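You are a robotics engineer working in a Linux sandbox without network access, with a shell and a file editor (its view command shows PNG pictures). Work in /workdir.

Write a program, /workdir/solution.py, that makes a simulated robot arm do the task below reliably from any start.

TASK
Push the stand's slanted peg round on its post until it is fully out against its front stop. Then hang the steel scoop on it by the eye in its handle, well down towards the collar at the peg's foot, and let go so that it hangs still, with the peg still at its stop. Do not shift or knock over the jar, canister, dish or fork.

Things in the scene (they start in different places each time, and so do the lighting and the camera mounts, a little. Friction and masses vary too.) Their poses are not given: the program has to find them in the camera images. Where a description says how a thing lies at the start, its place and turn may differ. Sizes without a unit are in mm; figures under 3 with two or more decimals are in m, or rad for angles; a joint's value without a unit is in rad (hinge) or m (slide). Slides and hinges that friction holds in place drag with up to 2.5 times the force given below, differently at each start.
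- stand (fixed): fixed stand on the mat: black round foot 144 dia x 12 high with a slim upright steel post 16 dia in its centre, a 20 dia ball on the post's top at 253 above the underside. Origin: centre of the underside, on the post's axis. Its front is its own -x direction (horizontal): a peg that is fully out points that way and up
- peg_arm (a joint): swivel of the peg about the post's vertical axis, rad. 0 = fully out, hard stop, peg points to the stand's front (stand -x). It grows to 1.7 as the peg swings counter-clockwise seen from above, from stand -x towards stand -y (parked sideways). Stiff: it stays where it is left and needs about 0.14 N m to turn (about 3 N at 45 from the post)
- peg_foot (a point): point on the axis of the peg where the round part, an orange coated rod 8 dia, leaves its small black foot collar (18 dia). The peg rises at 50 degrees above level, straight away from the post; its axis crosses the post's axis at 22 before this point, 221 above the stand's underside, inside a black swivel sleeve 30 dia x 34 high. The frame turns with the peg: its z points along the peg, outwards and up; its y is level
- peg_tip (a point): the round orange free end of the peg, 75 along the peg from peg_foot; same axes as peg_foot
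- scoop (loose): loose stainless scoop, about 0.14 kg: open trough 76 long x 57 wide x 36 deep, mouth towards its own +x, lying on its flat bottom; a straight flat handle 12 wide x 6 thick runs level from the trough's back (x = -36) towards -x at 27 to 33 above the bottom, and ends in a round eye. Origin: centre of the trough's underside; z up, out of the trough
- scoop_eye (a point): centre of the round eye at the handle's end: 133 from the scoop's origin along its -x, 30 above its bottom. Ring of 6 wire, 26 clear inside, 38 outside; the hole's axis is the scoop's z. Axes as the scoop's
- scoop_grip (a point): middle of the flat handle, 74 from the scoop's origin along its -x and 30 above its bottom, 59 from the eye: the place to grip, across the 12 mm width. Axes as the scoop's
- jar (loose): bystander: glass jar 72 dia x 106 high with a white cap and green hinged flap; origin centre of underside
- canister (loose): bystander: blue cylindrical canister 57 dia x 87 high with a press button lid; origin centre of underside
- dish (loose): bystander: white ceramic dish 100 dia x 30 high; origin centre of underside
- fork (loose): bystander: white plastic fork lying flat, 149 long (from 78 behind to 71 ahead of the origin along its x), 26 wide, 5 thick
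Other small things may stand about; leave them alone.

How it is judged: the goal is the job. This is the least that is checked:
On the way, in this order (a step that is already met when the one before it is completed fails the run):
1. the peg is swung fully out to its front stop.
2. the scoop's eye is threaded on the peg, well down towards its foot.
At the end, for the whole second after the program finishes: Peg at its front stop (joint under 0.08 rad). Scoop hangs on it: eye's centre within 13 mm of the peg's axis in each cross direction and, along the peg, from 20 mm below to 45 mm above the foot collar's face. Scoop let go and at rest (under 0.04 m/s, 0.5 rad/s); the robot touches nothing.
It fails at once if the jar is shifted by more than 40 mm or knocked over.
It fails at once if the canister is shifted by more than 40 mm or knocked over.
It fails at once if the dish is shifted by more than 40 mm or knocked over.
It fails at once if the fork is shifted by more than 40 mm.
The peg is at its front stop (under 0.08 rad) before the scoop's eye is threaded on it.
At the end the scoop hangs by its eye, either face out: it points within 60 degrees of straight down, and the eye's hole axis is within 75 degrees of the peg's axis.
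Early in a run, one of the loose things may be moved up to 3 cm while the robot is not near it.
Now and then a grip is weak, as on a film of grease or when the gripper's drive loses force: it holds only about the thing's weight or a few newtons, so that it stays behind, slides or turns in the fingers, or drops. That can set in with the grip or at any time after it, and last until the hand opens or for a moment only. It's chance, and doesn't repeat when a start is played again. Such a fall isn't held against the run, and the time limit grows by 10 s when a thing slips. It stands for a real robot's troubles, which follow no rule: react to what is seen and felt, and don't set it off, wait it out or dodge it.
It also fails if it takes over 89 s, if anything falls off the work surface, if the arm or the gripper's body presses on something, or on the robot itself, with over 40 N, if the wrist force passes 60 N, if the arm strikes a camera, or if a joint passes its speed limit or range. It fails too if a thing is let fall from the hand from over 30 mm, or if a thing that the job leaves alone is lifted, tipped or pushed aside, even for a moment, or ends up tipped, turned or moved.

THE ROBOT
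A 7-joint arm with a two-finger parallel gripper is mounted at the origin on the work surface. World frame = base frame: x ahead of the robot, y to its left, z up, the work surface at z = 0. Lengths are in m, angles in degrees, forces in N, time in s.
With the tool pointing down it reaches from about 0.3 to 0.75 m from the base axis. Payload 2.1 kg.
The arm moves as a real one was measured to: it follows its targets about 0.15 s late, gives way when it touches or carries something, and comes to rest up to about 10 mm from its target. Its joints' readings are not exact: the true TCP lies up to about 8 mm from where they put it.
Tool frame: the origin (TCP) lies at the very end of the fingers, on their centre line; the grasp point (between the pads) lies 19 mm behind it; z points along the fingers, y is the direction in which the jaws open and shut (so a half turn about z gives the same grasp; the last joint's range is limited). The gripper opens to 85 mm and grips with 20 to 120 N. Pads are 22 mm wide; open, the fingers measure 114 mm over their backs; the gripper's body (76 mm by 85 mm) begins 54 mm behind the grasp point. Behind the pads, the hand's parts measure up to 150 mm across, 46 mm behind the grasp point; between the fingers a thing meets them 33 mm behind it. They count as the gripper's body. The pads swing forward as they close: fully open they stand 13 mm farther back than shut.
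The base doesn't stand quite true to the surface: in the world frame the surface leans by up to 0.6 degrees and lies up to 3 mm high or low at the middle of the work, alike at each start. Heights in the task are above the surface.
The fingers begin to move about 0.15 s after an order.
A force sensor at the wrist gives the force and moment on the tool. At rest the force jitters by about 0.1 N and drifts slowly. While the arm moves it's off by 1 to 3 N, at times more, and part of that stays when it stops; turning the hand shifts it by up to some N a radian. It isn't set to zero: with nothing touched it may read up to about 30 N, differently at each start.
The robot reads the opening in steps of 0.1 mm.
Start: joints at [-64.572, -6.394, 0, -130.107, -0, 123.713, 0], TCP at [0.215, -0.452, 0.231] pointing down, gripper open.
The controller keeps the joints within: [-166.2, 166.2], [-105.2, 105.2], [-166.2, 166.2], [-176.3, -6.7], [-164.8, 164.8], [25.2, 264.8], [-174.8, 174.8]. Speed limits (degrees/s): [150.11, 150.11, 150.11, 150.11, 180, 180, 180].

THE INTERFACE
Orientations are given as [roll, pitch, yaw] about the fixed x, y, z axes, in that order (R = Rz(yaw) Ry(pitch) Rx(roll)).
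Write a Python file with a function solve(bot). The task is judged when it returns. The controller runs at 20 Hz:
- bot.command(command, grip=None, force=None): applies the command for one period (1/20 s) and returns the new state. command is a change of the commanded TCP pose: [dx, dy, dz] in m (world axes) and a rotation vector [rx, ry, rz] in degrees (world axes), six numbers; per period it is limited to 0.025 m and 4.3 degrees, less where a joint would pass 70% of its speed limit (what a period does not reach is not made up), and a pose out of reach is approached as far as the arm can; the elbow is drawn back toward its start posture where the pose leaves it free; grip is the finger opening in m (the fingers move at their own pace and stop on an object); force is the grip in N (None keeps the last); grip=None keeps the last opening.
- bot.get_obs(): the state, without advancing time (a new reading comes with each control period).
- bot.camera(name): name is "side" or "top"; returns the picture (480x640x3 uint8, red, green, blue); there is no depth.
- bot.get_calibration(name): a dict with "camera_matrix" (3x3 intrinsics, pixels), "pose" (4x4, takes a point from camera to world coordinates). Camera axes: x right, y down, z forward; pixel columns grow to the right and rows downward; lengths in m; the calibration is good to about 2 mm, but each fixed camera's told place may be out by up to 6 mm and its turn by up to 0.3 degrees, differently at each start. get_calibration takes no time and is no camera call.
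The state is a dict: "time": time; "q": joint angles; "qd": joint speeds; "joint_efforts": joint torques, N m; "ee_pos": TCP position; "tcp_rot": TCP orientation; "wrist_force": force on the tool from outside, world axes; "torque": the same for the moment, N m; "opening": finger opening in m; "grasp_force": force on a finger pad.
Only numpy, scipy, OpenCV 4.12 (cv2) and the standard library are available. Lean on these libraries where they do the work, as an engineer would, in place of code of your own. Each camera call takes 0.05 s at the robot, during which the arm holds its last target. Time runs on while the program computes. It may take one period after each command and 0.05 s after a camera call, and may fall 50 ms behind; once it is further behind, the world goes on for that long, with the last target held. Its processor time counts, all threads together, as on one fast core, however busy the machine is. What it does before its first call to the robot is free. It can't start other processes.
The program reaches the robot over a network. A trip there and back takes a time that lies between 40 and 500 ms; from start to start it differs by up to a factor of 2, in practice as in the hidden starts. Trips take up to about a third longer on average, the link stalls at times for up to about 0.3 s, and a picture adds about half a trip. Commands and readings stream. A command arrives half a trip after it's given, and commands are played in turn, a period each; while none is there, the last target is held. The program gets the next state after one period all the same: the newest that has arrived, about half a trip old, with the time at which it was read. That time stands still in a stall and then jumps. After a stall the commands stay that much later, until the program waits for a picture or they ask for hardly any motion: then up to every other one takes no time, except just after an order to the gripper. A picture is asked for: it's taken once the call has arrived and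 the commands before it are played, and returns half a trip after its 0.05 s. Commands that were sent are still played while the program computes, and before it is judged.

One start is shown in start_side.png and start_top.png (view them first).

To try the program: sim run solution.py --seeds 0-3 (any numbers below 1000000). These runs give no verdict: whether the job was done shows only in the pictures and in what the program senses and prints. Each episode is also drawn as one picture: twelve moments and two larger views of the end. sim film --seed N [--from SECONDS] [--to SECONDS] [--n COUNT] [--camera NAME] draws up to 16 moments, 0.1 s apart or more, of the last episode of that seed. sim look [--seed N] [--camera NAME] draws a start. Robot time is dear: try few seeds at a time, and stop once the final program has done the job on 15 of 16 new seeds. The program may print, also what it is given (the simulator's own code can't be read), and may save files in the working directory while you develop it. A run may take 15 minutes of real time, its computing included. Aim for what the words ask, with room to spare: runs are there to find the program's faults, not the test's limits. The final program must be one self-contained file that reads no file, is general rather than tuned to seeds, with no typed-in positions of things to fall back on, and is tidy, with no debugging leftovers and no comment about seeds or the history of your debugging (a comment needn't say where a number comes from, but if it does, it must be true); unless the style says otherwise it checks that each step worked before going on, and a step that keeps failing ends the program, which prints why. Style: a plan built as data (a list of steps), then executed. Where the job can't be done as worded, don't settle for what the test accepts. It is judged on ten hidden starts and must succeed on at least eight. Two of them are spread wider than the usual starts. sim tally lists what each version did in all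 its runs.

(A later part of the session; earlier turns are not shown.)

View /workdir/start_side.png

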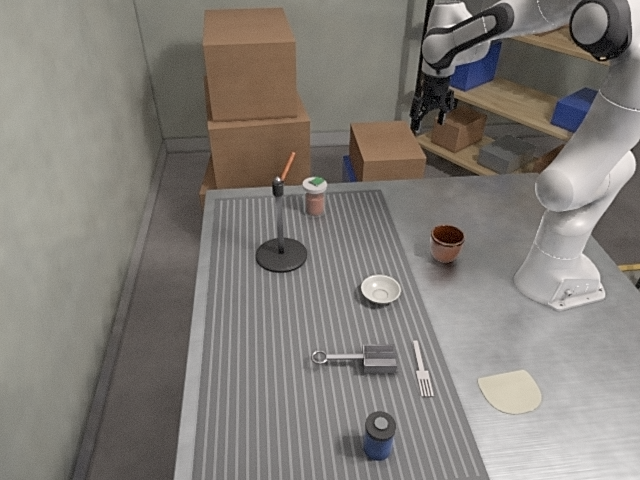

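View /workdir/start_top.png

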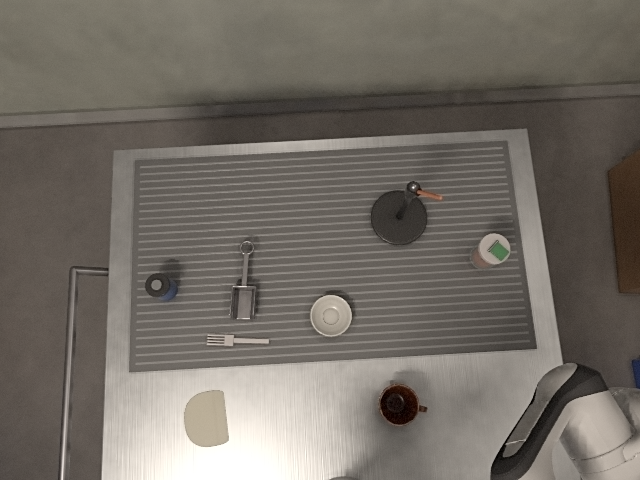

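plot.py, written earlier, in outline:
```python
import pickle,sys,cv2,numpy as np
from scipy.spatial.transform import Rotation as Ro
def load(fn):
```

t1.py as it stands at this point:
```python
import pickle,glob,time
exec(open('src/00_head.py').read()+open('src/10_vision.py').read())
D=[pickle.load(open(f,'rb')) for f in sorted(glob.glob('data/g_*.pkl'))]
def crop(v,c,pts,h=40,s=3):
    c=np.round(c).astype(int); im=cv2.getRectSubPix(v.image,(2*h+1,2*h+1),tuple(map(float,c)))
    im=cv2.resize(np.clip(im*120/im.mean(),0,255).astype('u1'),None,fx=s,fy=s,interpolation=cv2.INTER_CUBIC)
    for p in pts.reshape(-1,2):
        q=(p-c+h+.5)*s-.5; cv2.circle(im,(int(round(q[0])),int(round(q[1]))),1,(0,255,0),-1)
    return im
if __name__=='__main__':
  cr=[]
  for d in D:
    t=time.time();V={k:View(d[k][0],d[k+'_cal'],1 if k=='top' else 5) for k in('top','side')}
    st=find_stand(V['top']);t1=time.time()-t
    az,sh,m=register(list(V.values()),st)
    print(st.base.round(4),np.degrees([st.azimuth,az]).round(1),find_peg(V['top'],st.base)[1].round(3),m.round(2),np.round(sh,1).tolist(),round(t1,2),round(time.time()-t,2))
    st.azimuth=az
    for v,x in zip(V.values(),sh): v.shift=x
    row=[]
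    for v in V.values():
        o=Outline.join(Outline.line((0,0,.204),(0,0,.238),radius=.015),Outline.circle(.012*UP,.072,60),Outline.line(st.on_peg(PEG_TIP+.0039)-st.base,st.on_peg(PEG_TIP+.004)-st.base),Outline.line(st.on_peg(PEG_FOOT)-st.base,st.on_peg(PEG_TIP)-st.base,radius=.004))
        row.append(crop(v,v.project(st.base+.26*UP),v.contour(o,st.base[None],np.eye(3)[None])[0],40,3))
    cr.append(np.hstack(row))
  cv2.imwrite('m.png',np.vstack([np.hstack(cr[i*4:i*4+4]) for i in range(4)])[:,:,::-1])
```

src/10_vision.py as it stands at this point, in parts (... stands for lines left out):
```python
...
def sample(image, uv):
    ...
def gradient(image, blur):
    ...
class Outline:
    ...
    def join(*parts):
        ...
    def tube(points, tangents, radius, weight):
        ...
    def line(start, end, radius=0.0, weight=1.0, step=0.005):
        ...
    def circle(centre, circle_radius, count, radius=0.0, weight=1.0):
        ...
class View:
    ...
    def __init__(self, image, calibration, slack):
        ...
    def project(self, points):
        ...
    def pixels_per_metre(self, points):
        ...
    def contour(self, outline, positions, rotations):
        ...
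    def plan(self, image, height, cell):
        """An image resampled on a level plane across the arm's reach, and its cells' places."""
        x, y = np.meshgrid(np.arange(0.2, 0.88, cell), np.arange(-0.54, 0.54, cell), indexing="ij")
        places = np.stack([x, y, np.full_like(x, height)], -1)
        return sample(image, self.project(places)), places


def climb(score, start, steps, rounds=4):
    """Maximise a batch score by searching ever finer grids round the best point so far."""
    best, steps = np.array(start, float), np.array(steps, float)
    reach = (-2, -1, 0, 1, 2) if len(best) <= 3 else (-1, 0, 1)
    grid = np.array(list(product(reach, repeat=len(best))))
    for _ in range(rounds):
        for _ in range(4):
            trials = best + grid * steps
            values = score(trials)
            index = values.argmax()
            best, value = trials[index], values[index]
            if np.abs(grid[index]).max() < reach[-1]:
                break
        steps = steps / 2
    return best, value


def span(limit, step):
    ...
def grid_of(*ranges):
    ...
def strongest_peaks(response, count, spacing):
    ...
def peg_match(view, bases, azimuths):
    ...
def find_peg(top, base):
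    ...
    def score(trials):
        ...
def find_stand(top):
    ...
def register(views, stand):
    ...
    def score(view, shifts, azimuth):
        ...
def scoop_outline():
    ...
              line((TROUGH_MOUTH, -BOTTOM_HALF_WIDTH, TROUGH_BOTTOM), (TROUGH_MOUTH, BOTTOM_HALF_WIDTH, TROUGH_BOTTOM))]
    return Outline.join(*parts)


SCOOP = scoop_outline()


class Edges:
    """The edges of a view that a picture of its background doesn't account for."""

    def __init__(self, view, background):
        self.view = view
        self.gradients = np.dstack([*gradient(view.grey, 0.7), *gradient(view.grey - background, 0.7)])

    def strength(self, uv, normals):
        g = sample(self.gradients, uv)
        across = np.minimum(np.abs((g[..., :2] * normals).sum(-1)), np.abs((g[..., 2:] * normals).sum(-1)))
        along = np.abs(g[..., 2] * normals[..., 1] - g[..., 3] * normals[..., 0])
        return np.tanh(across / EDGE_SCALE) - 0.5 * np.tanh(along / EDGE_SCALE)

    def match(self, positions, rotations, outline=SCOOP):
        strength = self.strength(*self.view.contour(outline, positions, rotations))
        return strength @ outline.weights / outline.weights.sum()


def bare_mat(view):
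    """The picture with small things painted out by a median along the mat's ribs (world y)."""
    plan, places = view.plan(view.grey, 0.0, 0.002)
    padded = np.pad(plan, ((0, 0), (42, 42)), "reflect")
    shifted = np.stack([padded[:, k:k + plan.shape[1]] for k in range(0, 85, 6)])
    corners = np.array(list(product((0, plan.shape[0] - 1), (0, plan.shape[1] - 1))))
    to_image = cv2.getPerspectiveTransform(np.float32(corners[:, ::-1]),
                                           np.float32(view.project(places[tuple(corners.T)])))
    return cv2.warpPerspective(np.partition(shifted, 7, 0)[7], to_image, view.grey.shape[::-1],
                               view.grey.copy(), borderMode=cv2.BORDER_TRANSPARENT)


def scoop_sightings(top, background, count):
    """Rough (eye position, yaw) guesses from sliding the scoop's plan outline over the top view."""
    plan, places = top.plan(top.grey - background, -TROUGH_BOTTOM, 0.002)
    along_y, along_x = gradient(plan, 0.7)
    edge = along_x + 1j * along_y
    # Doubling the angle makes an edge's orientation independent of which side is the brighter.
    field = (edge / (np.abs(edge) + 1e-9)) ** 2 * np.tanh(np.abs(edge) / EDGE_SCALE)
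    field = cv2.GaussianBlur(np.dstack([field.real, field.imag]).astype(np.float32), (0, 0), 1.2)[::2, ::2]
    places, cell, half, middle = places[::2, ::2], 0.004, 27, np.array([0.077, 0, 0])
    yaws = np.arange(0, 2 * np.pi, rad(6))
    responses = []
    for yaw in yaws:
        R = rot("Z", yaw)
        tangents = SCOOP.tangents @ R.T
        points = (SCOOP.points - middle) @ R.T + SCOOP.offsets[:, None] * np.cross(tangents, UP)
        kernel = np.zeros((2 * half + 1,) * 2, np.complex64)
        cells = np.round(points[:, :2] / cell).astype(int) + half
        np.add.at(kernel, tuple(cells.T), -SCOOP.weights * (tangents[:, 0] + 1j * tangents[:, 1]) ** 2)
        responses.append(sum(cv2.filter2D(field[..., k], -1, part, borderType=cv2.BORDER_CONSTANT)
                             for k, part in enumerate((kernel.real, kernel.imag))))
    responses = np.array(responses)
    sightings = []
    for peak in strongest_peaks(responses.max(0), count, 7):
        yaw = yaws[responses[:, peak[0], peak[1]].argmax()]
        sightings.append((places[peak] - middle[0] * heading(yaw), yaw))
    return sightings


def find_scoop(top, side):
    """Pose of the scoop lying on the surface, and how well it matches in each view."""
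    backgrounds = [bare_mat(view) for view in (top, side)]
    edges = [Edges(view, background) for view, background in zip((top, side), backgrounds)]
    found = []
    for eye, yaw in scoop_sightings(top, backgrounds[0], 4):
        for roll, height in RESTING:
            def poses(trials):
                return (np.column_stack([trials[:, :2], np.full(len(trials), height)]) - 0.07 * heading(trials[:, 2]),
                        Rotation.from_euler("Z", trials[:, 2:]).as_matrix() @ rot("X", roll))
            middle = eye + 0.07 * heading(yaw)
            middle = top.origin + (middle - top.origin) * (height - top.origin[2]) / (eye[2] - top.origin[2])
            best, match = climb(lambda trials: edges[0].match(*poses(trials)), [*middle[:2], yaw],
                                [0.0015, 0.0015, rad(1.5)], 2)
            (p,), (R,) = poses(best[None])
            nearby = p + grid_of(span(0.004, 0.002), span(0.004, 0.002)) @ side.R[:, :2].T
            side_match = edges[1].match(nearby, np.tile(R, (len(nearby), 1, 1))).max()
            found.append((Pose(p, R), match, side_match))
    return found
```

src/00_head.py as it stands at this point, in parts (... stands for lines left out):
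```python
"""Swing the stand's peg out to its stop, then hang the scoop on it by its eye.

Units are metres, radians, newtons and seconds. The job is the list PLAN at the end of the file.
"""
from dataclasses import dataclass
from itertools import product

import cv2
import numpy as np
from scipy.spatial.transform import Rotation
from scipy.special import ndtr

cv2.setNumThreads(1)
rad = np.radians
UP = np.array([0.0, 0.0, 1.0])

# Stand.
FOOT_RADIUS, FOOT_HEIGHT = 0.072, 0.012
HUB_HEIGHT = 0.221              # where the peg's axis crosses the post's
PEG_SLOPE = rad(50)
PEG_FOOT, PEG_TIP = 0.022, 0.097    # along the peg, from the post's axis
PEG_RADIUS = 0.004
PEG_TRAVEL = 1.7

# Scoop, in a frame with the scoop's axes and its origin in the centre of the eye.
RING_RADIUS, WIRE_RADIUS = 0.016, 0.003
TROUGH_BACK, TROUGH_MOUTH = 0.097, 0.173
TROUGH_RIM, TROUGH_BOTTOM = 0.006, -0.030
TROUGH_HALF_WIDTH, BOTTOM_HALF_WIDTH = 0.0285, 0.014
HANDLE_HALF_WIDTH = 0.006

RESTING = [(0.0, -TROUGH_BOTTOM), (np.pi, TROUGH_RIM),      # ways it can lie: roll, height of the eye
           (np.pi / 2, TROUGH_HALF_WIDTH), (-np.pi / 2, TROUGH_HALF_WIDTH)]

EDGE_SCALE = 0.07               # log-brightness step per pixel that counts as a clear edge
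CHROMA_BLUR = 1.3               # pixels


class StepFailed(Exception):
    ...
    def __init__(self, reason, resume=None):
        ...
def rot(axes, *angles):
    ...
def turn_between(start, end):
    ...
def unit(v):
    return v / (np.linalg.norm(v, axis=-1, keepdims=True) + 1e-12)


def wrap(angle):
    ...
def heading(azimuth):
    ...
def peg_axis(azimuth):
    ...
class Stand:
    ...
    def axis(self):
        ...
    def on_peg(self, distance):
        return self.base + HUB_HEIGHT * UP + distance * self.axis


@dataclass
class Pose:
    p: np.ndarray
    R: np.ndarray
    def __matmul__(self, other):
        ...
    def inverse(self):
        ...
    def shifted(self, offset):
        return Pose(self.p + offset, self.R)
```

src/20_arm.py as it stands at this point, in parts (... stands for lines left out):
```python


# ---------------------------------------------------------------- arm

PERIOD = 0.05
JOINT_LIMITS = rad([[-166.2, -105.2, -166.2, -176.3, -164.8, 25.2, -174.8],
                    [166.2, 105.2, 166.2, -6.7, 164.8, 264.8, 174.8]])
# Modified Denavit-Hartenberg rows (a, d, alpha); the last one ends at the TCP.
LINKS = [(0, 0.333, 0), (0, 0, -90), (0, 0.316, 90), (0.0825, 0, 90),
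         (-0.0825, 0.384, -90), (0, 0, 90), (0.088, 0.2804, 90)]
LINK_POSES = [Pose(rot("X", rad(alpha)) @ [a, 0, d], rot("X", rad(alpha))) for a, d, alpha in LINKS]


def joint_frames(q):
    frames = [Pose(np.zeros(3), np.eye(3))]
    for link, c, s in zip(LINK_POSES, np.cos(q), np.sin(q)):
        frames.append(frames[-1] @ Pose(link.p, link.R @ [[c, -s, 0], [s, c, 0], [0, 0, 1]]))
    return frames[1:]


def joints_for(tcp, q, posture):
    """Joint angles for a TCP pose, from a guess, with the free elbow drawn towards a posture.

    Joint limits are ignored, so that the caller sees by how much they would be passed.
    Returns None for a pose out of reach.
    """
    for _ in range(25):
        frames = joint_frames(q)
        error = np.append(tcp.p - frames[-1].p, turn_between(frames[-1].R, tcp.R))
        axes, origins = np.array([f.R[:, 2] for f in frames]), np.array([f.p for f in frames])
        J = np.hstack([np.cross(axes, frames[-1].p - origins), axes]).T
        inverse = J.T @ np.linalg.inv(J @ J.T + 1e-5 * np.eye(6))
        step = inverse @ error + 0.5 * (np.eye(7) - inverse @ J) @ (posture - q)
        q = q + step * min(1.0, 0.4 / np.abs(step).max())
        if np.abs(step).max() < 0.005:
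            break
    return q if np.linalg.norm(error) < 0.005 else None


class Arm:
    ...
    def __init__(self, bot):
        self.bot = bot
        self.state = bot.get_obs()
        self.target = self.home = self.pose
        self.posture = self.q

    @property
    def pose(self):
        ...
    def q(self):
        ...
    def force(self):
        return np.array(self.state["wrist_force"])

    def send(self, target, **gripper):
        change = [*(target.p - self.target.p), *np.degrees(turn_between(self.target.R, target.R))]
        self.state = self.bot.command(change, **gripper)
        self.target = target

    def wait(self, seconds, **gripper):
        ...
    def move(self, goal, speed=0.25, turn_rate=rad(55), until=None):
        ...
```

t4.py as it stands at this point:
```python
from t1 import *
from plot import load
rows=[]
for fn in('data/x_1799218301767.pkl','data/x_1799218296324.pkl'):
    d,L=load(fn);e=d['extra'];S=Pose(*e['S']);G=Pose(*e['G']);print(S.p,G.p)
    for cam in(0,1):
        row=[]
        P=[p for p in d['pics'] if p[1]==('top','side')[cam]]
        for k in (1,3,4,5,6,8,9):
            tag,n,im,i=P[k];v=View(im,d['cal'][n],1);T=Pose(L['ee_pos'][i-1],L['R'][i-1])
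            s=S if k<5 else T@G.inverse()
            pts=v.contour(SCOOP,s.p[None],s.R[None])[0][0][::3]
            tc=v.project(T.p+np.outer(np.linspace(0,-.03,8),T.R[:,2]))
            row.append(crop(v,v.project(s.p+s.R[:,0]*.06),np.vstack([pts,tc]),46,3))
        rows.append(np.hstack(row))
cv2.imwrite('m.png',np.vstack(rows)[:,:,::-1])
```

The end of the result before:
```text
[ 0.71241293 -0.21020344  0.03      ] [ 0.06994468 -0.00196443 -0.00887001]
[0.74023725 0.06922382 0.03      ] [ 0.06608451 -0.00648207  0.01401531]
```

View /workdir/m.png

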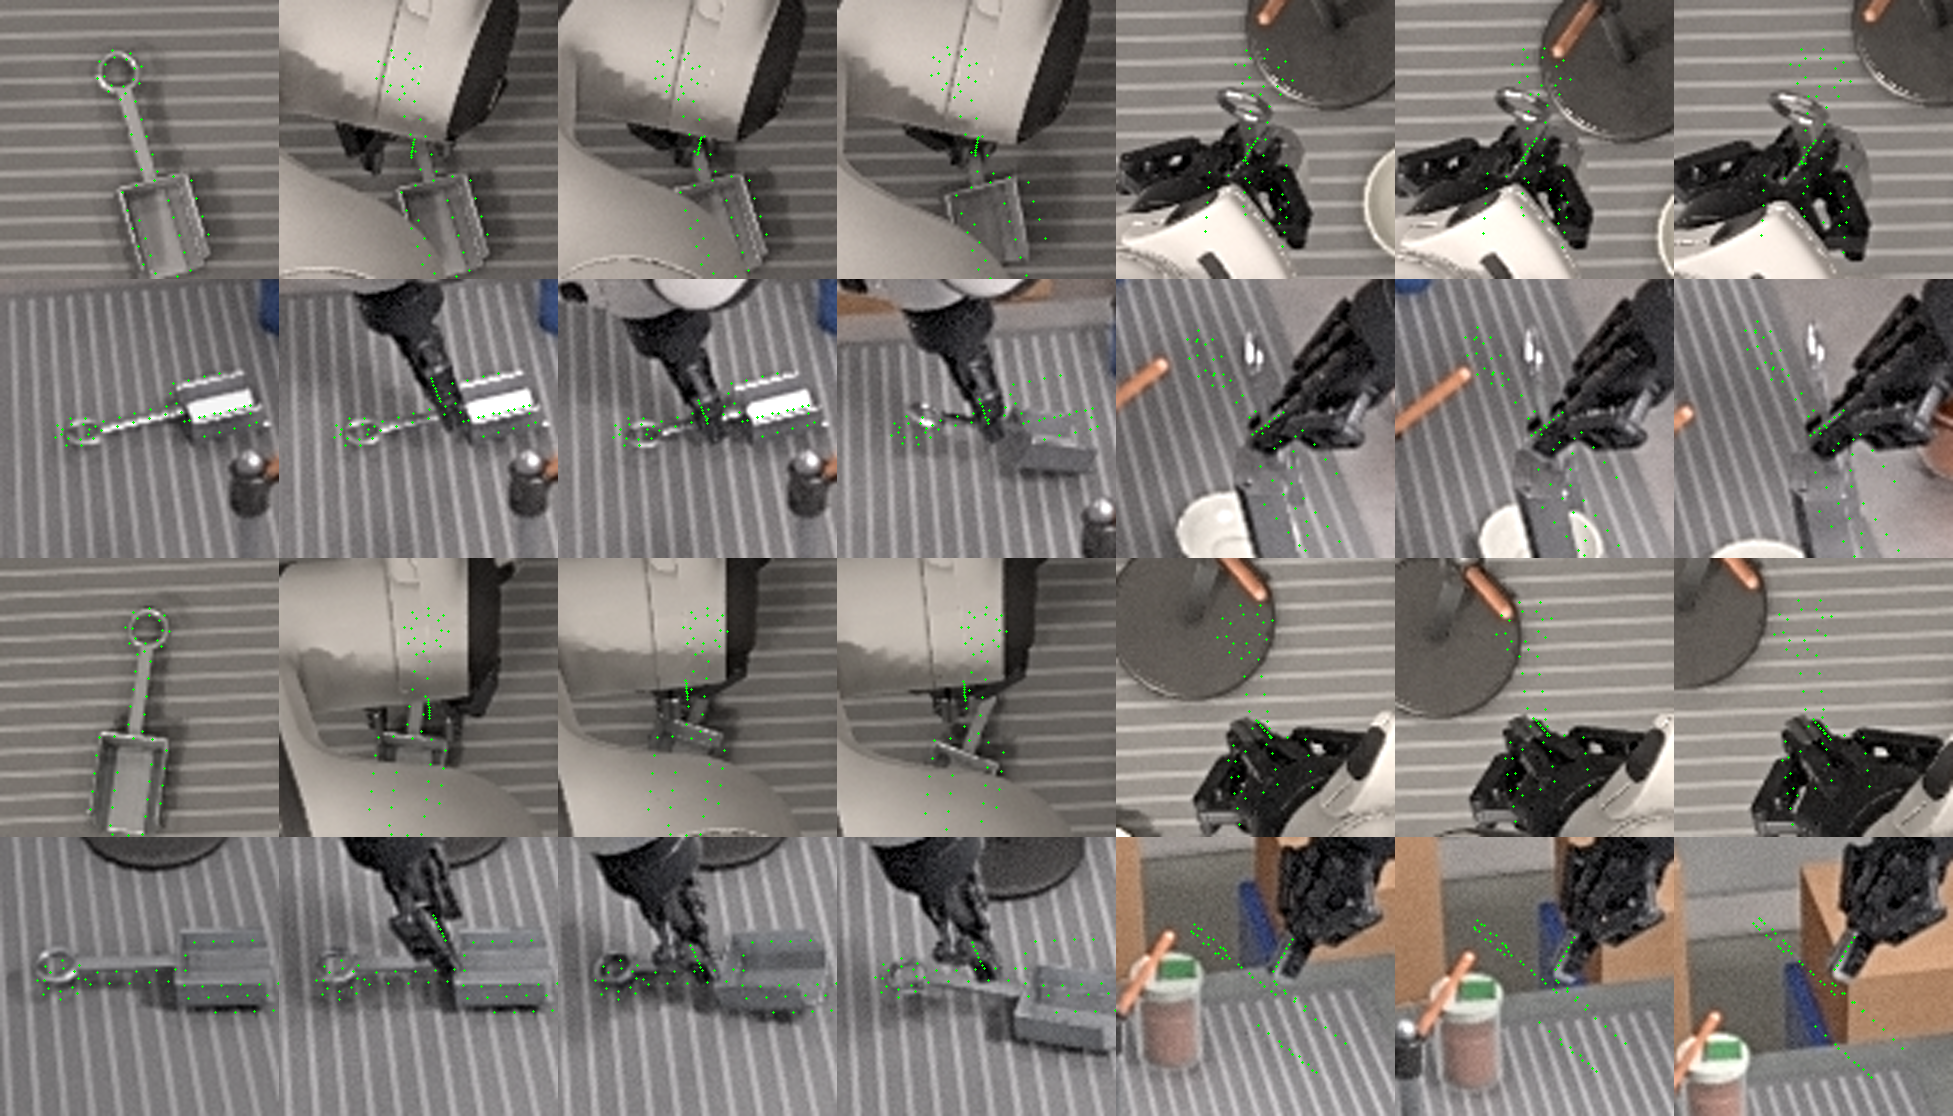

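```bash
cd /workdir; python - <<'E'
s=open('src/10_vision.py').read()
a=s.index('class Edges'); b=s.index('def bare_mat')
s=s[:a]+'''class Edges:
    """The edges of a view that a picture of its background doesn't account for."""

    def __init__(self, view, background):
        self.view = view
        self.gradients = cv2.merge([*gradient(view.grey, 0.7), *gradient(view.grey - background, 0.7)])

    def strength(self, uv, normals):
        """Near 1 where a new edge runs across the normal, about 0 on bare or jumbled ground."""
        gx, gy, new_x, new_y = np.moveaxis(sample(self.gradients, uv), -1, 0) / EDGE_SCALE
        nx, ny = np.moveaxis(normals.astype(np.float32), -1, 0)
        across = np.minimum(np.abs(gx * nx + gy * ny), np.abs(new_x * nx + new_y * ny))
        return np.tanh(across) - 0.5 * np.tanh(np.abs(new_x * ny - new_y * nx))

    def match(self, positions, rotations, weights=SCOOP.weights):
        return self.strength(*self.view.contour(SCOOP, positions, rotations)) @ weights / SCOOP.weights.sum()

    def match_nearby(self, scoop, offsets, weights=SCOOP.weights):
        """As `match` for many small shifts of one pose, but quicker and to the nearest pixel."""
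        uv, normals = self.view.contour(SCOOP, scoop.p[None], scoop.R[None])
        shifts = np.round(self.view.project(scoop.p + offsets) - self.view.project(scoop.p))
        distinct, index = np.unique(shifts.view(complex).ravel(), return_inverse=True)
        strength = self.strength(uv + distinct.view(float).reshape(-1, 1, 2), normals)
        return (strength @ weights / SCOOP.weights.sum())[index]


'''+s[b:s.index('def find_scoop')]+'''def find_scoop(top, side):
    """Pose of the scoop lying on the surface."""
    backgrounds = [bare_mat(view) for view in (top, side)]
    from_top, from_side = (Edges(view, background) for view, background in zip((top, side), backgrounds))
    nearby = grid_of(span(0.006, 0.002), span(0.006, 0.002)) @ side.R[:, :2].T

    def fit(sighting, roll, height):
        def poses(trials):
            middles = np.column_stack([trials[:, :2], np.full(len(trials), height)])
            return (middles - SCOOP_MIDDLE * heading(trials[:, 2]),
                    Rotation.from_euler("Z", trials[:, 2:]).as_matrix() @ rot("X", roll))
        middle, yaw = sighting
        middle = top.origin + (middle - top.origin) * (height - top.origin[2]) / (middle[2] - top.origin[2])
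        best, match = climb(lambda trials: from_top.match(*poses(trials)), [*middle[:2], yaw],
                            [0.002, 0.002, rad(2)], 3, reach=1)
        scoop = Pose(*(batch[0] for batch in poses(best[None])))
        return match + 0.5 * from_side.match_nearby(scoop, nearby).max(), scoop

    match, scoop = max((fit(sighting, *resting) for sighting in scoop_sightings(top, backgrounds[0], 3)
                        for resting in RESTING), key=lambda pair: pair[0])
    if match < 0.65:
        raise StepFailed(f"no scoop is to be seen lying on the surface (match {match:.2f})")
    return scoop


def in_sight(view, scoop, spheres):
    """Weights of the scoop's outline, zero where one of the spheres (x, y, z, radius) hides it."""
    rays = scoop.p + SCOOP.points @ scoop.R.T - view.origin
    centres = spheres[:, :3] - view.origin
    reach = np.minimum(centres @ unit(rays).T, np.linalg.norm(rays, axis=1))
    miss = np.linalg.norm(centres[:, None] - reach[..., None] * unit(rays), axis=-1)
    return SCOOP.weights * (miss > spheres[:, 3:]).all(0)


def track_scoop(edges, guesses, hinge, spheres, spread):
    """Fit the scoop in all views near the best of several guessed poses.

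    Its position, within about `spread`, and its turn about the world axis `hinge` are free.
    Returns the pose and how well it matches in each view.
    """
    offsets = grid_of(*[span(spread, 0.002)] * 3)
    doubt = 0.03 * (offsets ** 2).sum(1) / spread ** 2
    rough = []
    for guess in guesses:
        weights = [in_sight(e.view, guess, spheres) for e in edges]
        scores = sum(e.match_nearby(guess, offsets, w) for e, w in zip(edges, weights)) - doubt
        rough.append((scores.max(), guess.shifted(offsets[scores.argmax()]), weights))
    _, start, weights = max(rough, key=lambda fit: fit[0])

    def poses(trials):
        return start.p + trials[:, :3], Rotation.from_rotvec(trials[:, 3:] * hinge).as_matrix() @ start.R

    best, _ = climb(lambda trials: sum(e.match(*poses(trials), w) for e, w in zip(edges, weights)),
                    np.zeros(4), [0.001] * 3 + [rad(1)], 2, reach=1)
    fitted = poses(best[None])
    matches = [e.match(*fitted, w)[0] * SCOOP.weights.sum() / max(w.sum(), 20) for e, w in zip(edges, weights)]
    return Pose(fitted[0][0], fitted[1][0]), matches
'''
s=s.replace('''def climb(score, start, steps, rounds=4):''','''def climb(score, start, steps, rounds, reach=2):''').replace('''    reach = (-2, -1, 0, 1, 2) if len(best) <= 3 else (-1, 0, 1)
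    grid = np.array(list(product(reach, repeat=len(best))))''','''    grid = np.array(list(product(range(-reach, reach + 1), repeat=len(best))))''').replace("< reach[-1]","< reach")
s=s.replace("sightings.append((places[peak] - middle[0] * heading(yaw), yaw))","sightings.append((places[peak], yaw))").replace("Rough (eye position, yaw)","Rough (position of its middle, yaw)").replace("0.004, 27, np.array([0.077, 0, 0])","0.004, 27, np.array([SCOOP_MIDDLE, 0, 0])")
s=s.replace("    return v /","    return v /")
open('src/10_vision.py','w').write(s)
s=open('src/00_head.py').read().replace("HANDLE_HALF_WIDTH = 0.006\n","HANDLE_HALF_WIDTH = 0.006\nSCOOP_MIDDLE = 0.077\n")
s=s.replace("return v / (np.linalg.norm(v, axis=-1, keepdims=True) + 1e-12)",'return v / (np.sqrt(np.einsum("...i,...i", v, v))[..., None] + 1e-12)')
s=s.replace('''        return Pose(self.p + offset, self.R)
''','''        return Pose(self.p + offset, self.R)

    def at_height(self, z):
        return Pose(np.append(self.p[:2], z), self.R)

    def turned(self, rotvec, pivot):
        turn = Rotation.from_rotvec(rotvec).as_matrix()
        return Pose(pivot + turn @ (self.p - pivot), turn @ self.R)
''').replace("from dataclasses","from collections import Counter, deque\nfrom dataclasses")
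s=s.replace('''def wrap(''','''def limited(v, length):
    return v * min(1.0, length / (np.linalg.norm(v) + 1e-12))


def azimuth_of(v):
    return np.arctan2(v[1], v[0])


def wrap(''')
s=s.replace('''+ distance * self.axis
''','''+ distance * self.axis

    def peg_coordinates(self, point):
        """Distance of a point along the peg, from the post's axis, and away from the peg's axis."""
        along = (point - self.on_peg(0)) @ self.axis
        return along, np.linalg.norm(point - self.on_peg(along))
''')
open('src/00_head.py','w').write(s)

s=open('src/20_arm.py').read()
s=s.replace('''

def joint_frames''','''# Spheres that roughly fill the forearm, wrist and hand: (joint frame, centre, radius).
BODY = [(4, (0, 0, -0.26), 0.065), (4, (0, 0.04, -0.19), 0.055), (4, (0, 0.08, -0.13), 0.04),
        (4, (0, 0.08, -0.07), 0.04), (5, (0, 0, -0.07), 0.05), (5, (0, 0, 0.005), 0.05),
        (6, (0, 0, -0.32), 0.048), (6, (0, 0, -0.27), 0.048), (6, (0, 0, -0.21), 0.048),
        (6, (0, 0, -0.15), 0.04), (6, (0, 0, -0.105), 0.04), (6, (0, 0.04, -0.075), 0.025),
        (6, (0, -0.04, -0.075), 0.025), (6, (0, 0, -0.055), 0.024), (6, (0, 0, -0.03), 0.016),
        (6, (0, 0, -0.012), 0.016)]


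def joint_frames''').replace('''

def joints_for''','''

def body_spheres(q):
    frames = joint_frames(q)
    return np.array([(*(frames[k].p + frames[k].R @ centre), radius) for k, centre, radius in BODY])


def joints_for''')
s=s.replace('''    Joint limits are ignored, so that the caller sees by how much they would be passed.
    Returns None for a pose out of reach.
''','''    Returns None for a pose that is out of reach, or near a joint's limit or a stretched elbow.
''').replace('''    return q if np.linalg.norm(error) < 0.005 else None''','''    margin = min((q - JOINT_LIMITS[0]).min(), (JOINT_LIMITS[1] - q).min())
    return q if np.linalg.norm(error) < 0.005 and margin > rad(5) and q[3] < rad(-48) else None''')
s=s.replace('''        self.posture = self.q
''','''        self.posture = self.q
        self.forces = deque([self.state["wrist_force"]], maxlen=4)
''').replace('''        return np.array(self.state["wrist_force"])
''','''        """Wrist force, averaged over the last few readings; only its changes mean anything."""
        return np.mean(self.forces, 0)
''').replace('''        self.target = target
''','''        self.forces.append(self.state["wrist_force"])
        self.target = target
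''')
a=s.index('    def wait');b=s.index('    def move')
s=s[:a]+'''    def wait(self, seconds):
        for _ in range(round(seconds / PERIOD)):
            self.send(self.target)

    def grip(self, opening, force=None):
        self.send(self.target, grip=opening, force=force)

    def rest(self):
        """Wait until the arm has caught up with its target and stands still."""
        self.wait(0.3)
        for _ in range(30):
            if np.abs(self.state["qd"]).max() < 1.0:
                break
            self.send(self.target)

'''+s[b:]+'''
    def servo(self, goal, point=ORIGIN, along=ORIGIN, speed=0.03, tolerance=0.0015, until=None):
        """Bring a point of the tool to `goal.p`, by the measured pose, while turning to `goal.R`.

        Feedback takes up the arm's friction. Only the motion in the direction `along` is held to
        `speed`, so the point keeps to that line. Returns True if `until()` cut the move short.
        """
        distance = np.linalg.norm(goal.p - self.point(point))
        turning = np.linalg.norm(turn_between(self.target.R, goal.R)) / SERVO_TURN_RATE
        arrived = 0
        for _ in range(round((max(distance / speed, turning) + 2.5) / PERIOD)):
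            error = goal.p - self.point(point)
            ahead = along * (error @ along)
            step = limited(SERVO_GAIN * ahead, speed) + limited(SERVO_GAIN * (error - ahead), 0.03)
            turn = limited(turn_between(self.target.R, goal.R), SERVO_TURN_RATE * PERIOD)
            self.send(self.target.turned(turn, self.target.p + self.target.R @ point).shifted(step * PERIOD))
            if until is not None and until():
                return True
            arrived = arrived + 1 if np.linalg.norm(error) < tolerance and np.linalg.norm(turn) < 1e-6 else 0
            if arrived == 3:
                break
        return False

    def point(self, local):
        pose = self.pose
        return pose.p + pose.R @ local

    def touch(self, limit):
        """A test for a move's `until`: has the wrist force changed by more than `limit` from now?"""
        before = self.force
        return lambda: np.linalg.norm(self.force - before) > limit
'''
s=s.replace("PERIOD = 0.05\n","PERIOD = 0.05\nSERVO_GAIN = 1.7                # 1/s, low enough for the lag of the arm and the network\nSERVO_TURN_RATE = rad(8)\n")
open('src/20_arm.py','w').write(s)
s=open('src/00_head.py').read().replace("UP = np.array","ORIGIN = np.zeros(3)\nUP = np.array");open('src/00_head.py','w').write(s)
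E
cat > src/30_plan.py <<'E'


# ---------------------------------------------------------------- choice of poses

SAFE_HEIGHT = 0.34              # above the peg's tip, the tallest thing on the surface
GRIP_PLACE = np.array([0.062, 0, 0])    # on the handle, in the scoop's frame
GRIP_DEPTH = 0.015              # of the handle behind the fingertips
# Stations of the eye along the peg (before the tip, just on, half way, nearly home), each with
# the share of the turn from the entry pitch to the release pitch that has been made there.
STATIONS = [(PEG_TIP + 0.022, 0.0), (PEG_TIP - 0.018, 0.0), (PEG_FOOT + 0.034, 0.6), (PEG_FOOT + 0.015, 1.0)]
STOP_SIDE_BIAS = 0.0015         # so that any rubbing turns the peg into its stop, not out of it
# Pitches of the scoop (entry, release) and its roll, best first. A steep scoop has little way
# to swing when let go; near the robot's base only a flatter or rolled one can be reached.
HANGS = sorted(((60 - release) + 0.25 * (release - entry) + 0.5 * abs(roll), rad(entry), rad(release), rad(roll))
               for release in (60, 55, 50, 45) for entry in range(release, 24, -10)
               for roll in (0, 12, -12, 24, -24))


def pointing_down(position, yaw):
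    """A TCP pose with the fingers down, or slanted outwards where that is needed to reach so far."""
    slant = rad(22) * np.clip((np.hypot(*position[:2]) - 0.55) / 0.15, 0, 1)
    return Pose(position, rot("ZX", yaw, np.pi)).turned(slant * heading(azimuth_of(position) - np.pi / 2), position)


def overhead(tcp, height=SAFE_HEIGHT):
    return pointing_down(tcp.at_height(height).p, azimuth_of(tcp.R[:, 1]) + np.pi / 2)


def stand_clearance(q, stand):
    """Gap between the arm and the post or peg."""
    spheres = body_spheres(q)
    points = np.vstack([np.linspace(stand.base, stand.base + 0.24 * UP, 13),
                        np.linspace(stand.on_peg(PEG_FOOT), stand.on_peg(PEG_TIP), 4)])
    return (np.linalg.norm(spheres[:, None, :3] - points, axis=-1) - spheres[:, 3:]).min() - 0.012


def peg_clearance(tcp, stand):
    """Gap between the gripper's body, taken as a box, and the peg."""
    points = (np.linspace(stand.on_peg(PEG_FOOT), stand.on_peg(PEG_TIP), 8) - tcp.p) @ tcp.R
    outside = np.column_stack([np.abs(points[:, :2]) - [0.038, 0.06], points[:, 2] + 0.065])
    return np.linalg.norm(np.maximum(outside, 0), axis=1).min() - PEG_RADIUS


def plan_hang(stand, grasp, q, posture, budget=np.inf):
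    """The cheapest workable poses of the scoop along the peg, as (cost, poses), or None.

    `grasp` is the TCP's pose in the scoop's frame, and `q` the joints the arm will come from.
    """
    face = 0.0 if grasp.R[2, 2] < 0 else np.pi      # whichever face has the hand goes outwards
    bias = STOP_SIDE_BIAS * heading(stand.azimuth - np.pi / 2)

    @cache
    def station(distance, pitch, roll):
        scoop = Pose(stand.on_peg(distance) + bias, rot("ZYX", stand.azimuth, pitch, roll + face))
        if peg_clearance(scoop @ grasp, stand) > 0.009 and joints_for(scoop @ grasp, q, posture) is not None:
            return scoop
        return None

    for cost, entry, release, roll in HANGS:
        if cost >= budget:
            break
        keys = [(distance, round(entry + share * (release - entry), 4), roll) for distance, share in STATIONS]
        if all(station(*key) is not None for key in reversed(keys)):
            return cost, [station(*key) for key in keys]
    return None


def plan_grasp(stand, scoop, q, posture):
    """The TCP's pose in the scoop's frame for a grip that can be both taken and hung up."""
    lying = Pose(GRIP_PLACE, scoop.R.T @ rot("Z", azimuth_of(scoop.R[:, 0])))
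    best_cost, best = np.inf, None
    # Leaning the hand over the eye saves as much tilt at the peg. A small twist is taken up by
    # the scoop as the jaws shut, and may keep the last joint in range.
    for twist, lean in product((0, 180, 14, -14), (0, 10, 20, -10)):
        cost = 0.4 * abs(lean) + 20 * (abs(twist) == 14)
        if cost >= best_cost:
            continue
        grasp = lying @ Pose(ORIGIN, rot("YZ", np.pi - rad(lean), rad(twist))) @ Pose(GRIP_DEPTH * UP, np.eye(3))
        low = joints_for(scoop @ grasp, q, posture)
        high = None if low is None else joints_for((scoop @ grasp).shifted(LIFT * UP), low, posture)
        if high is None:
            continue
        cost += 1000 * max(0.0, 0.025 - min(stand_clearance(low, stand), stand_clearance(high, stand)))
        hang = plan_hang(stand, grasp, high, posture, best_cost - cost)
        if hang is not None:
            best_cost, best = cost + hang[0], grasp
    if best is None:
        raise StepFailed("the arm can't both grip the scoop where it lies and hang it up")
    return best
E
sed -i 's/^from itertools/from functools import cache\nfrom itertools/' src/00_head.py
sed -i 's/^# Stations of the eye/LIFT = 0.09\n# Stations of the eye/' src/30_plan.py
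cat > lib.py <<'E'
import glob
exec(''.join(open(f).read() for f in sorted(glob.glob('/workdir/src/[0-9]*.py'))))
E
sed -i "s/^exec.*/from lib import */" t1.py
cat > t5.py <<'E'
from lib import *
import time
post=rad([-64.572, -6.394, 0, -130.107, -0, 123.713, 0])
for x,y in((.45,.1),(.48,.14),(.5,0),(.52,-.1),(.56,.1),(.6,-.1),(.66,.15),(.72,-.2)):
  for da in(-30,0,30):
    st=Stand(np.array([x,y,0]),rad(180+da)); q=joints_for(pointing_down(np.array([.32,y,.34]),0),post,post)
    sc=Pose(np.array([.71,.1 if y<=0 else -.1,.03]),rot('Z',rad(170)))
    t=time.time()
    try: g=plan_grasp(st,sc,q,post)
    except StepFailed as e: print(x,y,da,e,time.time()-t); continue
    t=time.time()-t;c,P=plan_hang(st,g,q,post)
    print(x,y,da,'lean',np.degrees(np.arcsin(g.R[0,2])).round(),'cost',c,[np.degrees(Rotation.from_matrix(p.R).as_euler('ZYX'))[1:].round().tolist() for p in (P[0],P[-1])],np.degrees(joints_for(P[0]@g,q,post)).round(),round(peg_clearance(P[-1]@g,st),3),round(t,2))
E
python t5.py
cat > t6.py <<'E'
from t1 import *
from plot import load
import time
d,L=load('data/x_1799218301767.pkl');e=d['extra'];S=Pose(*e['S']);G=Pose(*e['G'])
P=[[p for p in d['pics'] if p[1]==n] for n in('top','side')]
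def VV(k):
    V=[View(p[k][2],d['cal'][p[k][1]],1) for p in P]
    for v,s in zip(V,e['sh']): v.shift=s
    return V
B=VV(1);rows=[[],[]]
t=time.time();find_scoop(*B);print(time.time()-t)
for k in (5,6,7,8,9,10):
    i=P[0][k][3];T=Pose(L['ee_pos'][i-1],L['R'][i-1]);V=VV(k);t=time.time()
    s=T@G.inverse();gs=[s.turned(a*s.R[:,1],s.p+s.R[:,0]*.066) for a in rad(np.arange(-6,61,6))]
    f,m=track_scoop([Edges(v,b.grey) for v,b in zip(V,B)],gs,s.R[:,1],body_spheres(rad(L['q'][i-1])),.02)
    h=T.inverse()@f;print(h.p.round(4),np.degrees(turn_between(s.R,f.R)@s.R[:,1]).round(1),np.round(m,2),((f.p+f.R[:,0]*.066)-(s.p+s.R[:,0]*.066)).round(4),round(time.time()-t,2))
    for r,v in zip(rows,V): r.append(crop(v,v.project(f.p+f.R[:,0]*.06),v.contour(SCOOP,f.p[None],f.R[None])[0][0][in_sight(v,f,body_spheres(rad(L['q'][i-1])))>0],40,4))
cv2.imwrite('m.png',np.vstack([np.hstack(r) for r in rows])[:,:,::-1])
E
python t6.py
```

View /workdir/m.png

```text
0.45 0.1 -30 lean 0.0 cost 0.0 [[60.0, -0.0], [60.0, -0.0]] [ -10.  -68.   74. -171.    9.  151.   75.] 0.036 0.04
0.45 0.1 0 lean 20.0 cost 11.0 [[40.0, 12.0], [60.0, 12.0]] [  25.  -49.    4. -165.  -21.  127. -135.] 0.017 1.05
0.45 0.1 30 lean 0.0 cost 17.0 [[55.0, -24.0], [55.0, -24.0]] [ -18.  -41.   -7. -171.   65.  118. -106.] 0.033 0.58
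0.48 0.14 -30 lean 0.0 cost 0.0 [[60.0, -0.0], [60.0, -0.0]] [ -21.  -66.   80. -162.   11.  152.   74.] 0.036 0.04
0.48 0.14 0 lean 20.0 cost 2.5 [[50.0, 0.0], [60.0, 0.0]] [  29.  -46.   -5. -170.  -30.  148. -133.] 0.016 0.48
0.48 0.14 30 lean 0.0 cost 14.5 [[50.0, -24.0], [60.0, -24.0]] [ -16.  -38.    4. -167.   71.  122.  -99.] 0.037 0.87
0.5 0 -30 lean 0.0 cost 0.0 [[60.0, -0.0], [60.0, -0.0]] [ -11.  -45.   34. -171.  -73.  157.  -63.] 0.036 0.2
0.5 0 0 lean 20.0 cost 2.5 [[50.0, 0.0], [60.0, 0.0]] [ -36.  -62.   43. -170.   60.  136.  140.] 0.016 1.08
0.5 0 30 lean 10.0 cost 5.0 [[40.0, 0.0], [60.0, 0.0]] [  -8.  -41.  -10. -164.   25.  142.  -64.] 0.026 0.15
0.52 -0.1 -30 lean 10.0 cost 0.0 [[60.0, -0.0], [60.0, -0.0]] [ -25.  -39.   18. -169.  -78.  173.  -82.] 0.026 0.39
0.52 -0.1 0 lean 10.0 cost 0.0 [[60.0, 0.0], [60.0, 0.0]] [ -29.  -40.   24. -169.  102.  162.   83.] 0.026 0.24
0.52 -0.1 30 lean 0.0 cost 0.0 [[60.0, 0.0], [60.0, 0.0]] [  29.  -62.  -78. -164.   -6.  163.  -72.] 0.036 0.03
0.56 0.1 -30 lean 0.0 cost 0.0 [[60.0, -0.0], [60.0, -0.0]] [ -40.  -63.   84. -158.   17.  166.   63.] 0.036 0.03
0.56 0.1 0 lean 0.0 cost 2.5 [[50.0, 0.0], [60.0, 0.0]] [ -38.  -40.   39. -167.  -68.  201.  -98.] 0.036 0.18
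0.56 0.1 30 lean 0.0 cost 5.0 [[40.0, 0.0], [60.0, 0.0]] [  23.  -36.  -22. -166.   26.  167.  -53.] 0.036 0.04
0.6 -0.1 -30 lean 0.0 cost 0.0 [[60.0, -0.0], [60.0, -0.0]] [ -68.  -39.   81. -166.   20.  202.   35.] 0.036 0.03
0.6 -0.1 0 lean 0.0 cost 0.0 [[60.0, 0.0], [60.0, 0.0]] [ -42.   -6.   13. -167.  -37.  225.   14.] 0.036 0.04
0.6 -0.1 30 lean 0.0 cost 0.0 [[60.0, 0.0], [60.0, 0.0]] [ -45.  -10.   11. -146.   86.  127. -128.] 0.036 0.04
0.66 0.15 -30 lean 0.0 cost 0.0 [[60.0, -0.0], [60.0, -0.0]] [ -62.  -64.   93. -138.   21.  165.   59.] 0.036 0.03
0.66 0.15 0 lean 0.0 cost 0.0 [[60.0, 0.0], [60.0, 0.0]] [ -69.  -27.   91. -158.    7.  212.   28.] 0.036 0.02
0.66 0.15 30 lean 0.0 cost 0.0 [[60.0, 0.0], [60.0, 0.0]] [  91.  -33.  -91. -157.  -10.  207.  -34.] 0.036 0.03
0.72 -0.2 -30 lean 0.0 cost 0.0 [[60.0, -0.0], [60.0, -0.0]] [-114.  -33.  103. -144.   -0.  207.   38.] 0.036 0.03
0.72 -0.2 0 lean 0.0 cost 0.0 [[60.0, 0.0], [60.0, 0.0]] [ -36.    3.   17. -130.  125.  161. -136.] 0.036 0.02
0.72 -0.2 30 lean 0.0 cost 0.0 [[60.0, 0.0], [60.0, 0.0]] [ -59.   15.   25. -117.   75.  132. -120.] 0.036 0.02
4.863743543624878
[ 0.0606 -0.0004 -0.0409] 24.5 [0.35 0.36] [ 0.0047  0.0031 -0.012 ] 0.26
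[ 0.0285 -0.0142 -0.0762] 42.5 [0.37 0.37] [-0.008   0.0193  0.003 ] 0.33
[ 0.0264 -0.0091 -0.0662] 42.0 [0.44 0.32] [-0.006  0.013 -0.006] 0.27
[ 0.0479 -0.002  -0.0454] 23.5 [0.41 0.42] [-0.      0.0037 -0.0074] 0.26
[ 0.0296 -0.0107 -0.0686] 34.5 [0.42 0.37] [-0.0126  0.0171 -0.0025] 0.31
[ 0.0286 -0.0099 -0.0686] 34.0 [0.4  0.38] [-0.0142  0.0168 -0.0029] 0.3
```

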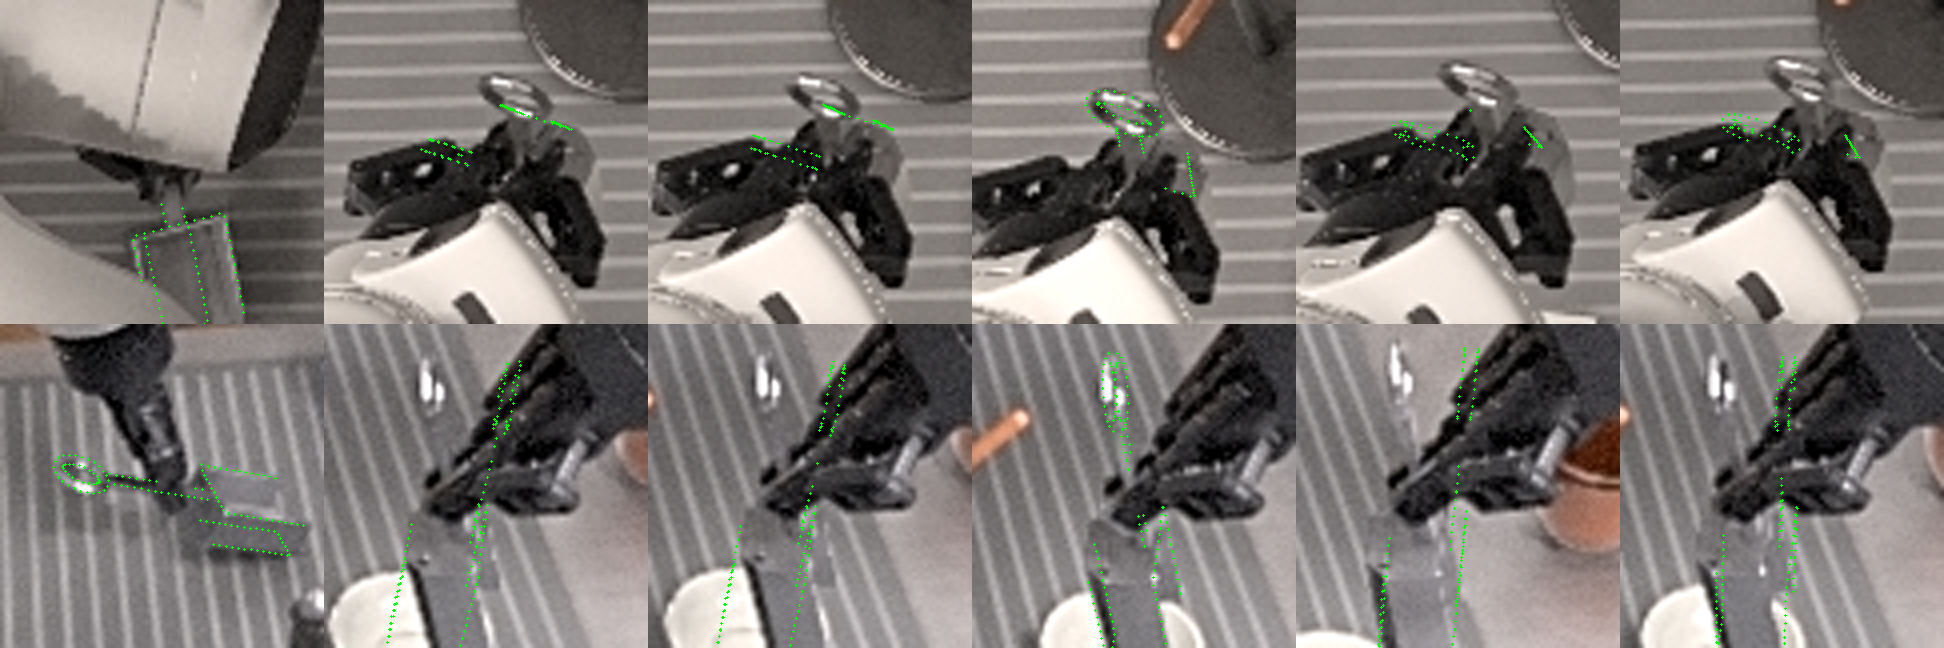

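```bash
cd /workdir; cat > t7.py <<'E'
from t1 import *
from plot import load
import cProfile,pstats
for fn in('data/x_1799218301767.pkl','data/x_1799218296324.pkl'):
  d,L=load(fn);post=rad([-64.572, -6.394, 0, -130.107, -0, 123.713, 0])
  idx=list(range(40,len(L['q']),60))
  for i in idx: print(L['tag'][i],L['time'][i].round(1),L['q'][i].round())
  for gain,mask in [(g,m) for m in ([1]*7,[0,1,1,1,1,1,0],[0,0,1,0,0,0,0]) for g in (0,.003,.01,.02,.05,.2)]:
    q=post.copy();E=[]
    for i in range(len(L['q'])):
        T=Pose(L['ee_pos'][i],L['R'][i]);fr=joint_frames(q)
        err=np.append(T.p-fr[-1].p,turn_between(fr[-1].R,T.R));ax=np.array([f.R[:,2] for f in fr]);o=np.array([f.p for f in fr])
        J=np.hstack([np.cross(ax,fr[-1].p-o),ax]).T;I=J.T@np.linalg.inv(J@J.T+1e-5*np.eye(6))
        q=q+I@err+gain*(np.eye(7)-I@J)@((post-q)*mask);E.append(np.degrees(q)-L['q'][i])
    print(gain,mask,np.abs(E).mean().round(1),E[200].round(),E[-1].round())
V=[View(D[0][k][0],D[0][k+'_cal'],1) for k in('top','side')]
cProfile.run('find_scoop(*V)','/tmp/pr');pstats.Stats('/tmp/pr').sort_stats('tottime').print_stats(6)
E
python t7.py
```

```text
go 2.4 [ -54.  -19.    9. -124.    2.  105.   -0.]
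go 5.4 [ -10.   12.   16. -102.   -3.  112.   -3.]
push 8.4 [   2.    8.    4. -111.   -2.  117.   41.]
push 11.4 [   9.    4.    2. -115.   -2.  117.  119.]
back 14.4 [  10.   -0.    1. -104.   -1.  104.  104.]
grasp 19.1 [  16.  -25.  -13. -128.   -5.  100.    3.]
grasp 22.1 [ -8.  46. -10. -79.   1. 111. -30.]
close 25.4 [-13.  51.  -6. -74.  -3. 112. -29.]
lift 29.1 [-14.  43.  -5. -42.  -4.  73. -31.]
carry 32.1 [ -10.  -27.   32. -156.  -29.  158.   65.]
servo 36.0 [  -9.  -23.   29. -152.  -37.  159.   71.]
slide 39.3 [   5.  -30.   20. -153.  -33.  149.   70.]
0 [1, 1, 1, 1, 1, 1, 1] 5.7 [-28.   1.  29.   0.  -3.  -0.   2.] [-17.  -4.  18.  -2.  16.   5. -11.]
0.003 [1, 1, 1, 1, 1, 1, 1] 8.5 [-27.   1.  28.   0.  -3.  -0.   2.] [-29. -10.  32.  -3.  37.   7. -26.]
0.01 [1, 1, 1, 1, 1, 1, 1] 10.2 [-27.   1.  27.   0.  -3.  -0.   2.] [-32. -13.  37.  -3.  47.   7. -33.]
0.02 [1, 1, 1, 1, 1, 1, 1] 10.8 [-27.   1.  27.   0.  -3.  -0.   2.] [-33. -14.  37.  -3.  49.   7. -35.]
0.05 [1, 1, 1, 1, 1, 1, 1] 11.2 [-28.   1.  28.   0.  -3.  -0.   2.] [-33. -14.  38.  -3.  49.   7. -35.]
0.2 [1, 1, 1, 1, 1, 1, 1] 11.5 [-28.   1.  29.   0.  -3.  -0.   2.] [-33. -14.  38.  -3.  49.   7. -35.]
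0 [0, 1, 1, 1, 1, 1, 0] 5.7 [-28.   1.  29.   0.  -3.  -0.   2.] [-17.  -4.  18.  -2.  16.   5. -11.]
0.003 [0, 1, 1, 1, 1, 1, 0] 3.4 [-21.   0.  22.   0.  -2.  -0.   1.] [-9. -2.  9. -1.  7.  2. -5.]
0.01 [0, 1, 1, 1, 1, 1, 0] 1.9 [-10.   0.  11.   0.  -1.  -0.   1.] [-6. -1.  6. -0.  4.  2. -3.]
0.02 [0, 1, 1, 1, 1, 1, 0] 0.7 [-3.  0.  3.  0. -0. -0.  0.] [-2. -0.  2. -0.  2.  1. -1.]
0.05 [0, 1, 1, 1, 1, 1, 0] 1.3 [ 3. -0. -3. -0.  0.  0. -0.] [ 2.  0. -2.  0. -2. -1.  1.]
0.2 [0, 1, 1, 1, 1, 1, 0] 2.5 [ 3. -0. -3. -0.  0.  0. -0.] [ 4.  1. -4.  0. -2. -1.  2.]
0 [0, 0, 1, 0, 0, 0, 0] 5.7 [-28.   1.  29.   0.  -3.  -0.   2.] [-17.  -4.  18.  -2.  16.   5. -11.]
0.003 [0, 0, 1, 0, 0, 0, 0] 3.3 [-22.   0.  23.   0.  -2.  -0.   2.] [-6. -1.  6. -1.  5.  2. -3.]
0.01 [0, 0, 1, 0, 0, 0, 0] 2.3 [-12.   0.  12.   0.  -1.  -0.   1.] [ 4.  1. -4.  0. -2. -1.  2.]
0.02 [0, 0, 1, 0, 0, 0, 0] 1.6 [-4.  0.  4.  0. -0. -0.  0.] [ 11.   1. -11.   1.  -6.  -3.   4.]
0.05 [0, 0, 1, 0, 0, 0, 0] 2.8 [ 2. -0. -2. -0.  0.  0. -0.] [ 20.   2. -20.   1. -10.  -5.   7.]
0.2 [0, 0, 1, 0, 0, 0, 0] 4.7 [ 3. -0. -3. -0.  0.  0. -0.] [ 21.   2. -20.   1. -11.  -5.   7.]
go 2.4 [ -53.  -11.    8. -117.    1.  106.  -17.]
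go 5.4 [-20.  28.  10. -82.  -6. 108. -70.]
push 8.4 [-13.  23.  -1. -88.   0. 112. -23.]
push 11.4 [ -11.   14.   -4. -102.    0.  118.   51.]
back 14.4 [ -15.  -13.   -2. -117.    0.  101.    4.]
grasp 19.9 [ -0.  39.   9. -54.  -1.  72.  14.]
grasp 23.2 [  2.  48.   4. -77.  -0. 111.  14.]
lift 26.5 [  3.  47.   3. -72.   1. 107.  14.]
carry 29.8 [ -6.  -5.  -2. -82.   7. 121. -17.]
servo 33.4 [  -2.  -18.  -21. -145.   37.  152.  -69.]
slide 36.6 [  -9.  -21.  -16. -146.   37.  148.  -70.]
slide 39.9 [ -10.  -21.  -15. -147.   36.  146.  -69.]
0 [1, 1, 1, 1, 1, 1, 1] 5.8 [-14.   0.  15.   0.  -5.  -0.   3.] [-16.   1.  15.   1.   7.  -3.  -4.]
0.003 [1, 1, 1, 1, 1, 1, 1] 6.2 [-15.   0.  17.   0.  -5.  -0.   3.] [-17.   1.  16.   1.   7.  -3.  -5.]
0.01 [1, 1, 1, 1, 1, 1, 1] 6.3 [-16.   0.  18.   0.  -6.  -0.   4.] [-17.   1.  17.   1.   7.  -3.  -5.]
0.02 [1, 1, 1, 1, 1, 1, 1] 6.4 [-17.   1.  19.   0.  -6.  -0.   4.] [-18.   1.  17.   1.   8.  -4.  -5.]
0.05 [1, 1, 1, 1, 1, 1, 1] 6.6 [-18.   1.  21.   0.  -7.  -0.   4.] [-19.   1.  18.   1.   8.  -4.  -5.]
0.2 [1, 1, 1, 1, 1, 1, 1] 6.6 [-19.   1.  22.   0.  -7.  -0.   4.] [-20.   1.  20.   1.   8.  -4.  -6.]
0 [0, 1, 1, 1, 1, 1, 0] 5.8 [-14.   0.  15.   0.  -5.  -0.   3.] [-16.   1.  15.   1.   7.  -3.  -4.]
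0.003 [0, 1, 1, 1, 1, 1, 0] 2.5 [-8.  0.  9.  0. -3. -0.  2.] [-1.  0.  1.  0.  1. -0. -0.]
0.01 [0, 1, 1, 1, 1, 1, 0] 0.8 [-2. -0.  2. -0. -1.  0.  0.] [ 2. -0. -2. -0. -1.  0.  1.]
0.02 [0, 1, 1, 1, 1, 1, 0] 0.4 [ 1.  0. -2.  0.  1. -0. -0.] [ 0. -0. -0. -0. -0.  0.  0.]
0.05 [0, 1, 1, 1, 1, 1, 0] 0.9 [ 1.  0. -1. -0.  0. -0. -0.] [-1.  0.  1.  0.  1. -0. -0.]
0.2 [0, 1, 1, 1, 1, 1, 0] 1.5 [-2. -0.  2. -0. -1.  0.  0.] [-2.  0.  2.  0.  1. -0. -1.]
0 [0, 0, 1, 0, 0, 0, 0] 5.8 [-14.   0.  15.   0.  -5.  -0.   3.] [-16.   1.  15.   1.   7.  -3.  -4.]
0.003 [0, 0, 1, 0, 0, 0, 0] 3.5 [-10.   0.  11.   0.  -3.  -0.   2.] [-7.  1.  7.  0.  3. -1. -2.]
0.01 [0, 0, 1, 0, 0, 0, 0] 1.5 [-4. -0.  4.  0. -1. -0.  1.] [-7.  1.  6.  0.  3. -1. -2.]
0.02 [0, 0, 1, 0, 0, 0, 0] 1.3 [ 0.  0. -0. -0.  0. -0. -0.] [-11.   1.  11.   1.   5.  -2.  -3.]
0.05 [0, 0, 1, 0, 0, 0, 0] 2.1 [ 1.  0. -1.  0.  0. -0. -0.] [-16.   1.  15.   1.   7.  -3.  -4.]
0.2 [0, 0, 1, 0, 0, 0, 0] 3.1 [-2. -0.  2. -0. -1.  0.  0.] [-16.   1.  15.   1.   7.  -3.  -5.]
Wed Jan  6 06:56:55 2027    /tmp/pr

         19410 function calls in 5.964 seconds

   Ordered by: internal time
   List reduced from 161 to 6 due to restriction <6>

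   ncalls  tottime  percall  cumtime  percall filename:lineno(function)
      120    2.964    0.025    2.964    0.025 {filter2D}
      221    1.409    0.006    1.409    0.006 <string>:189(project)
       12    0.293    0.024    0.293    0.024 {method 'copy' of 'numpy.ndarray' objects}
      156    0.076    0.000    0.076    0.000 {built-in method numpy.array}
        2    0.048    0.024    0.048    0.024 {method 'partition' of 'numpy.ndarray' objects}
```

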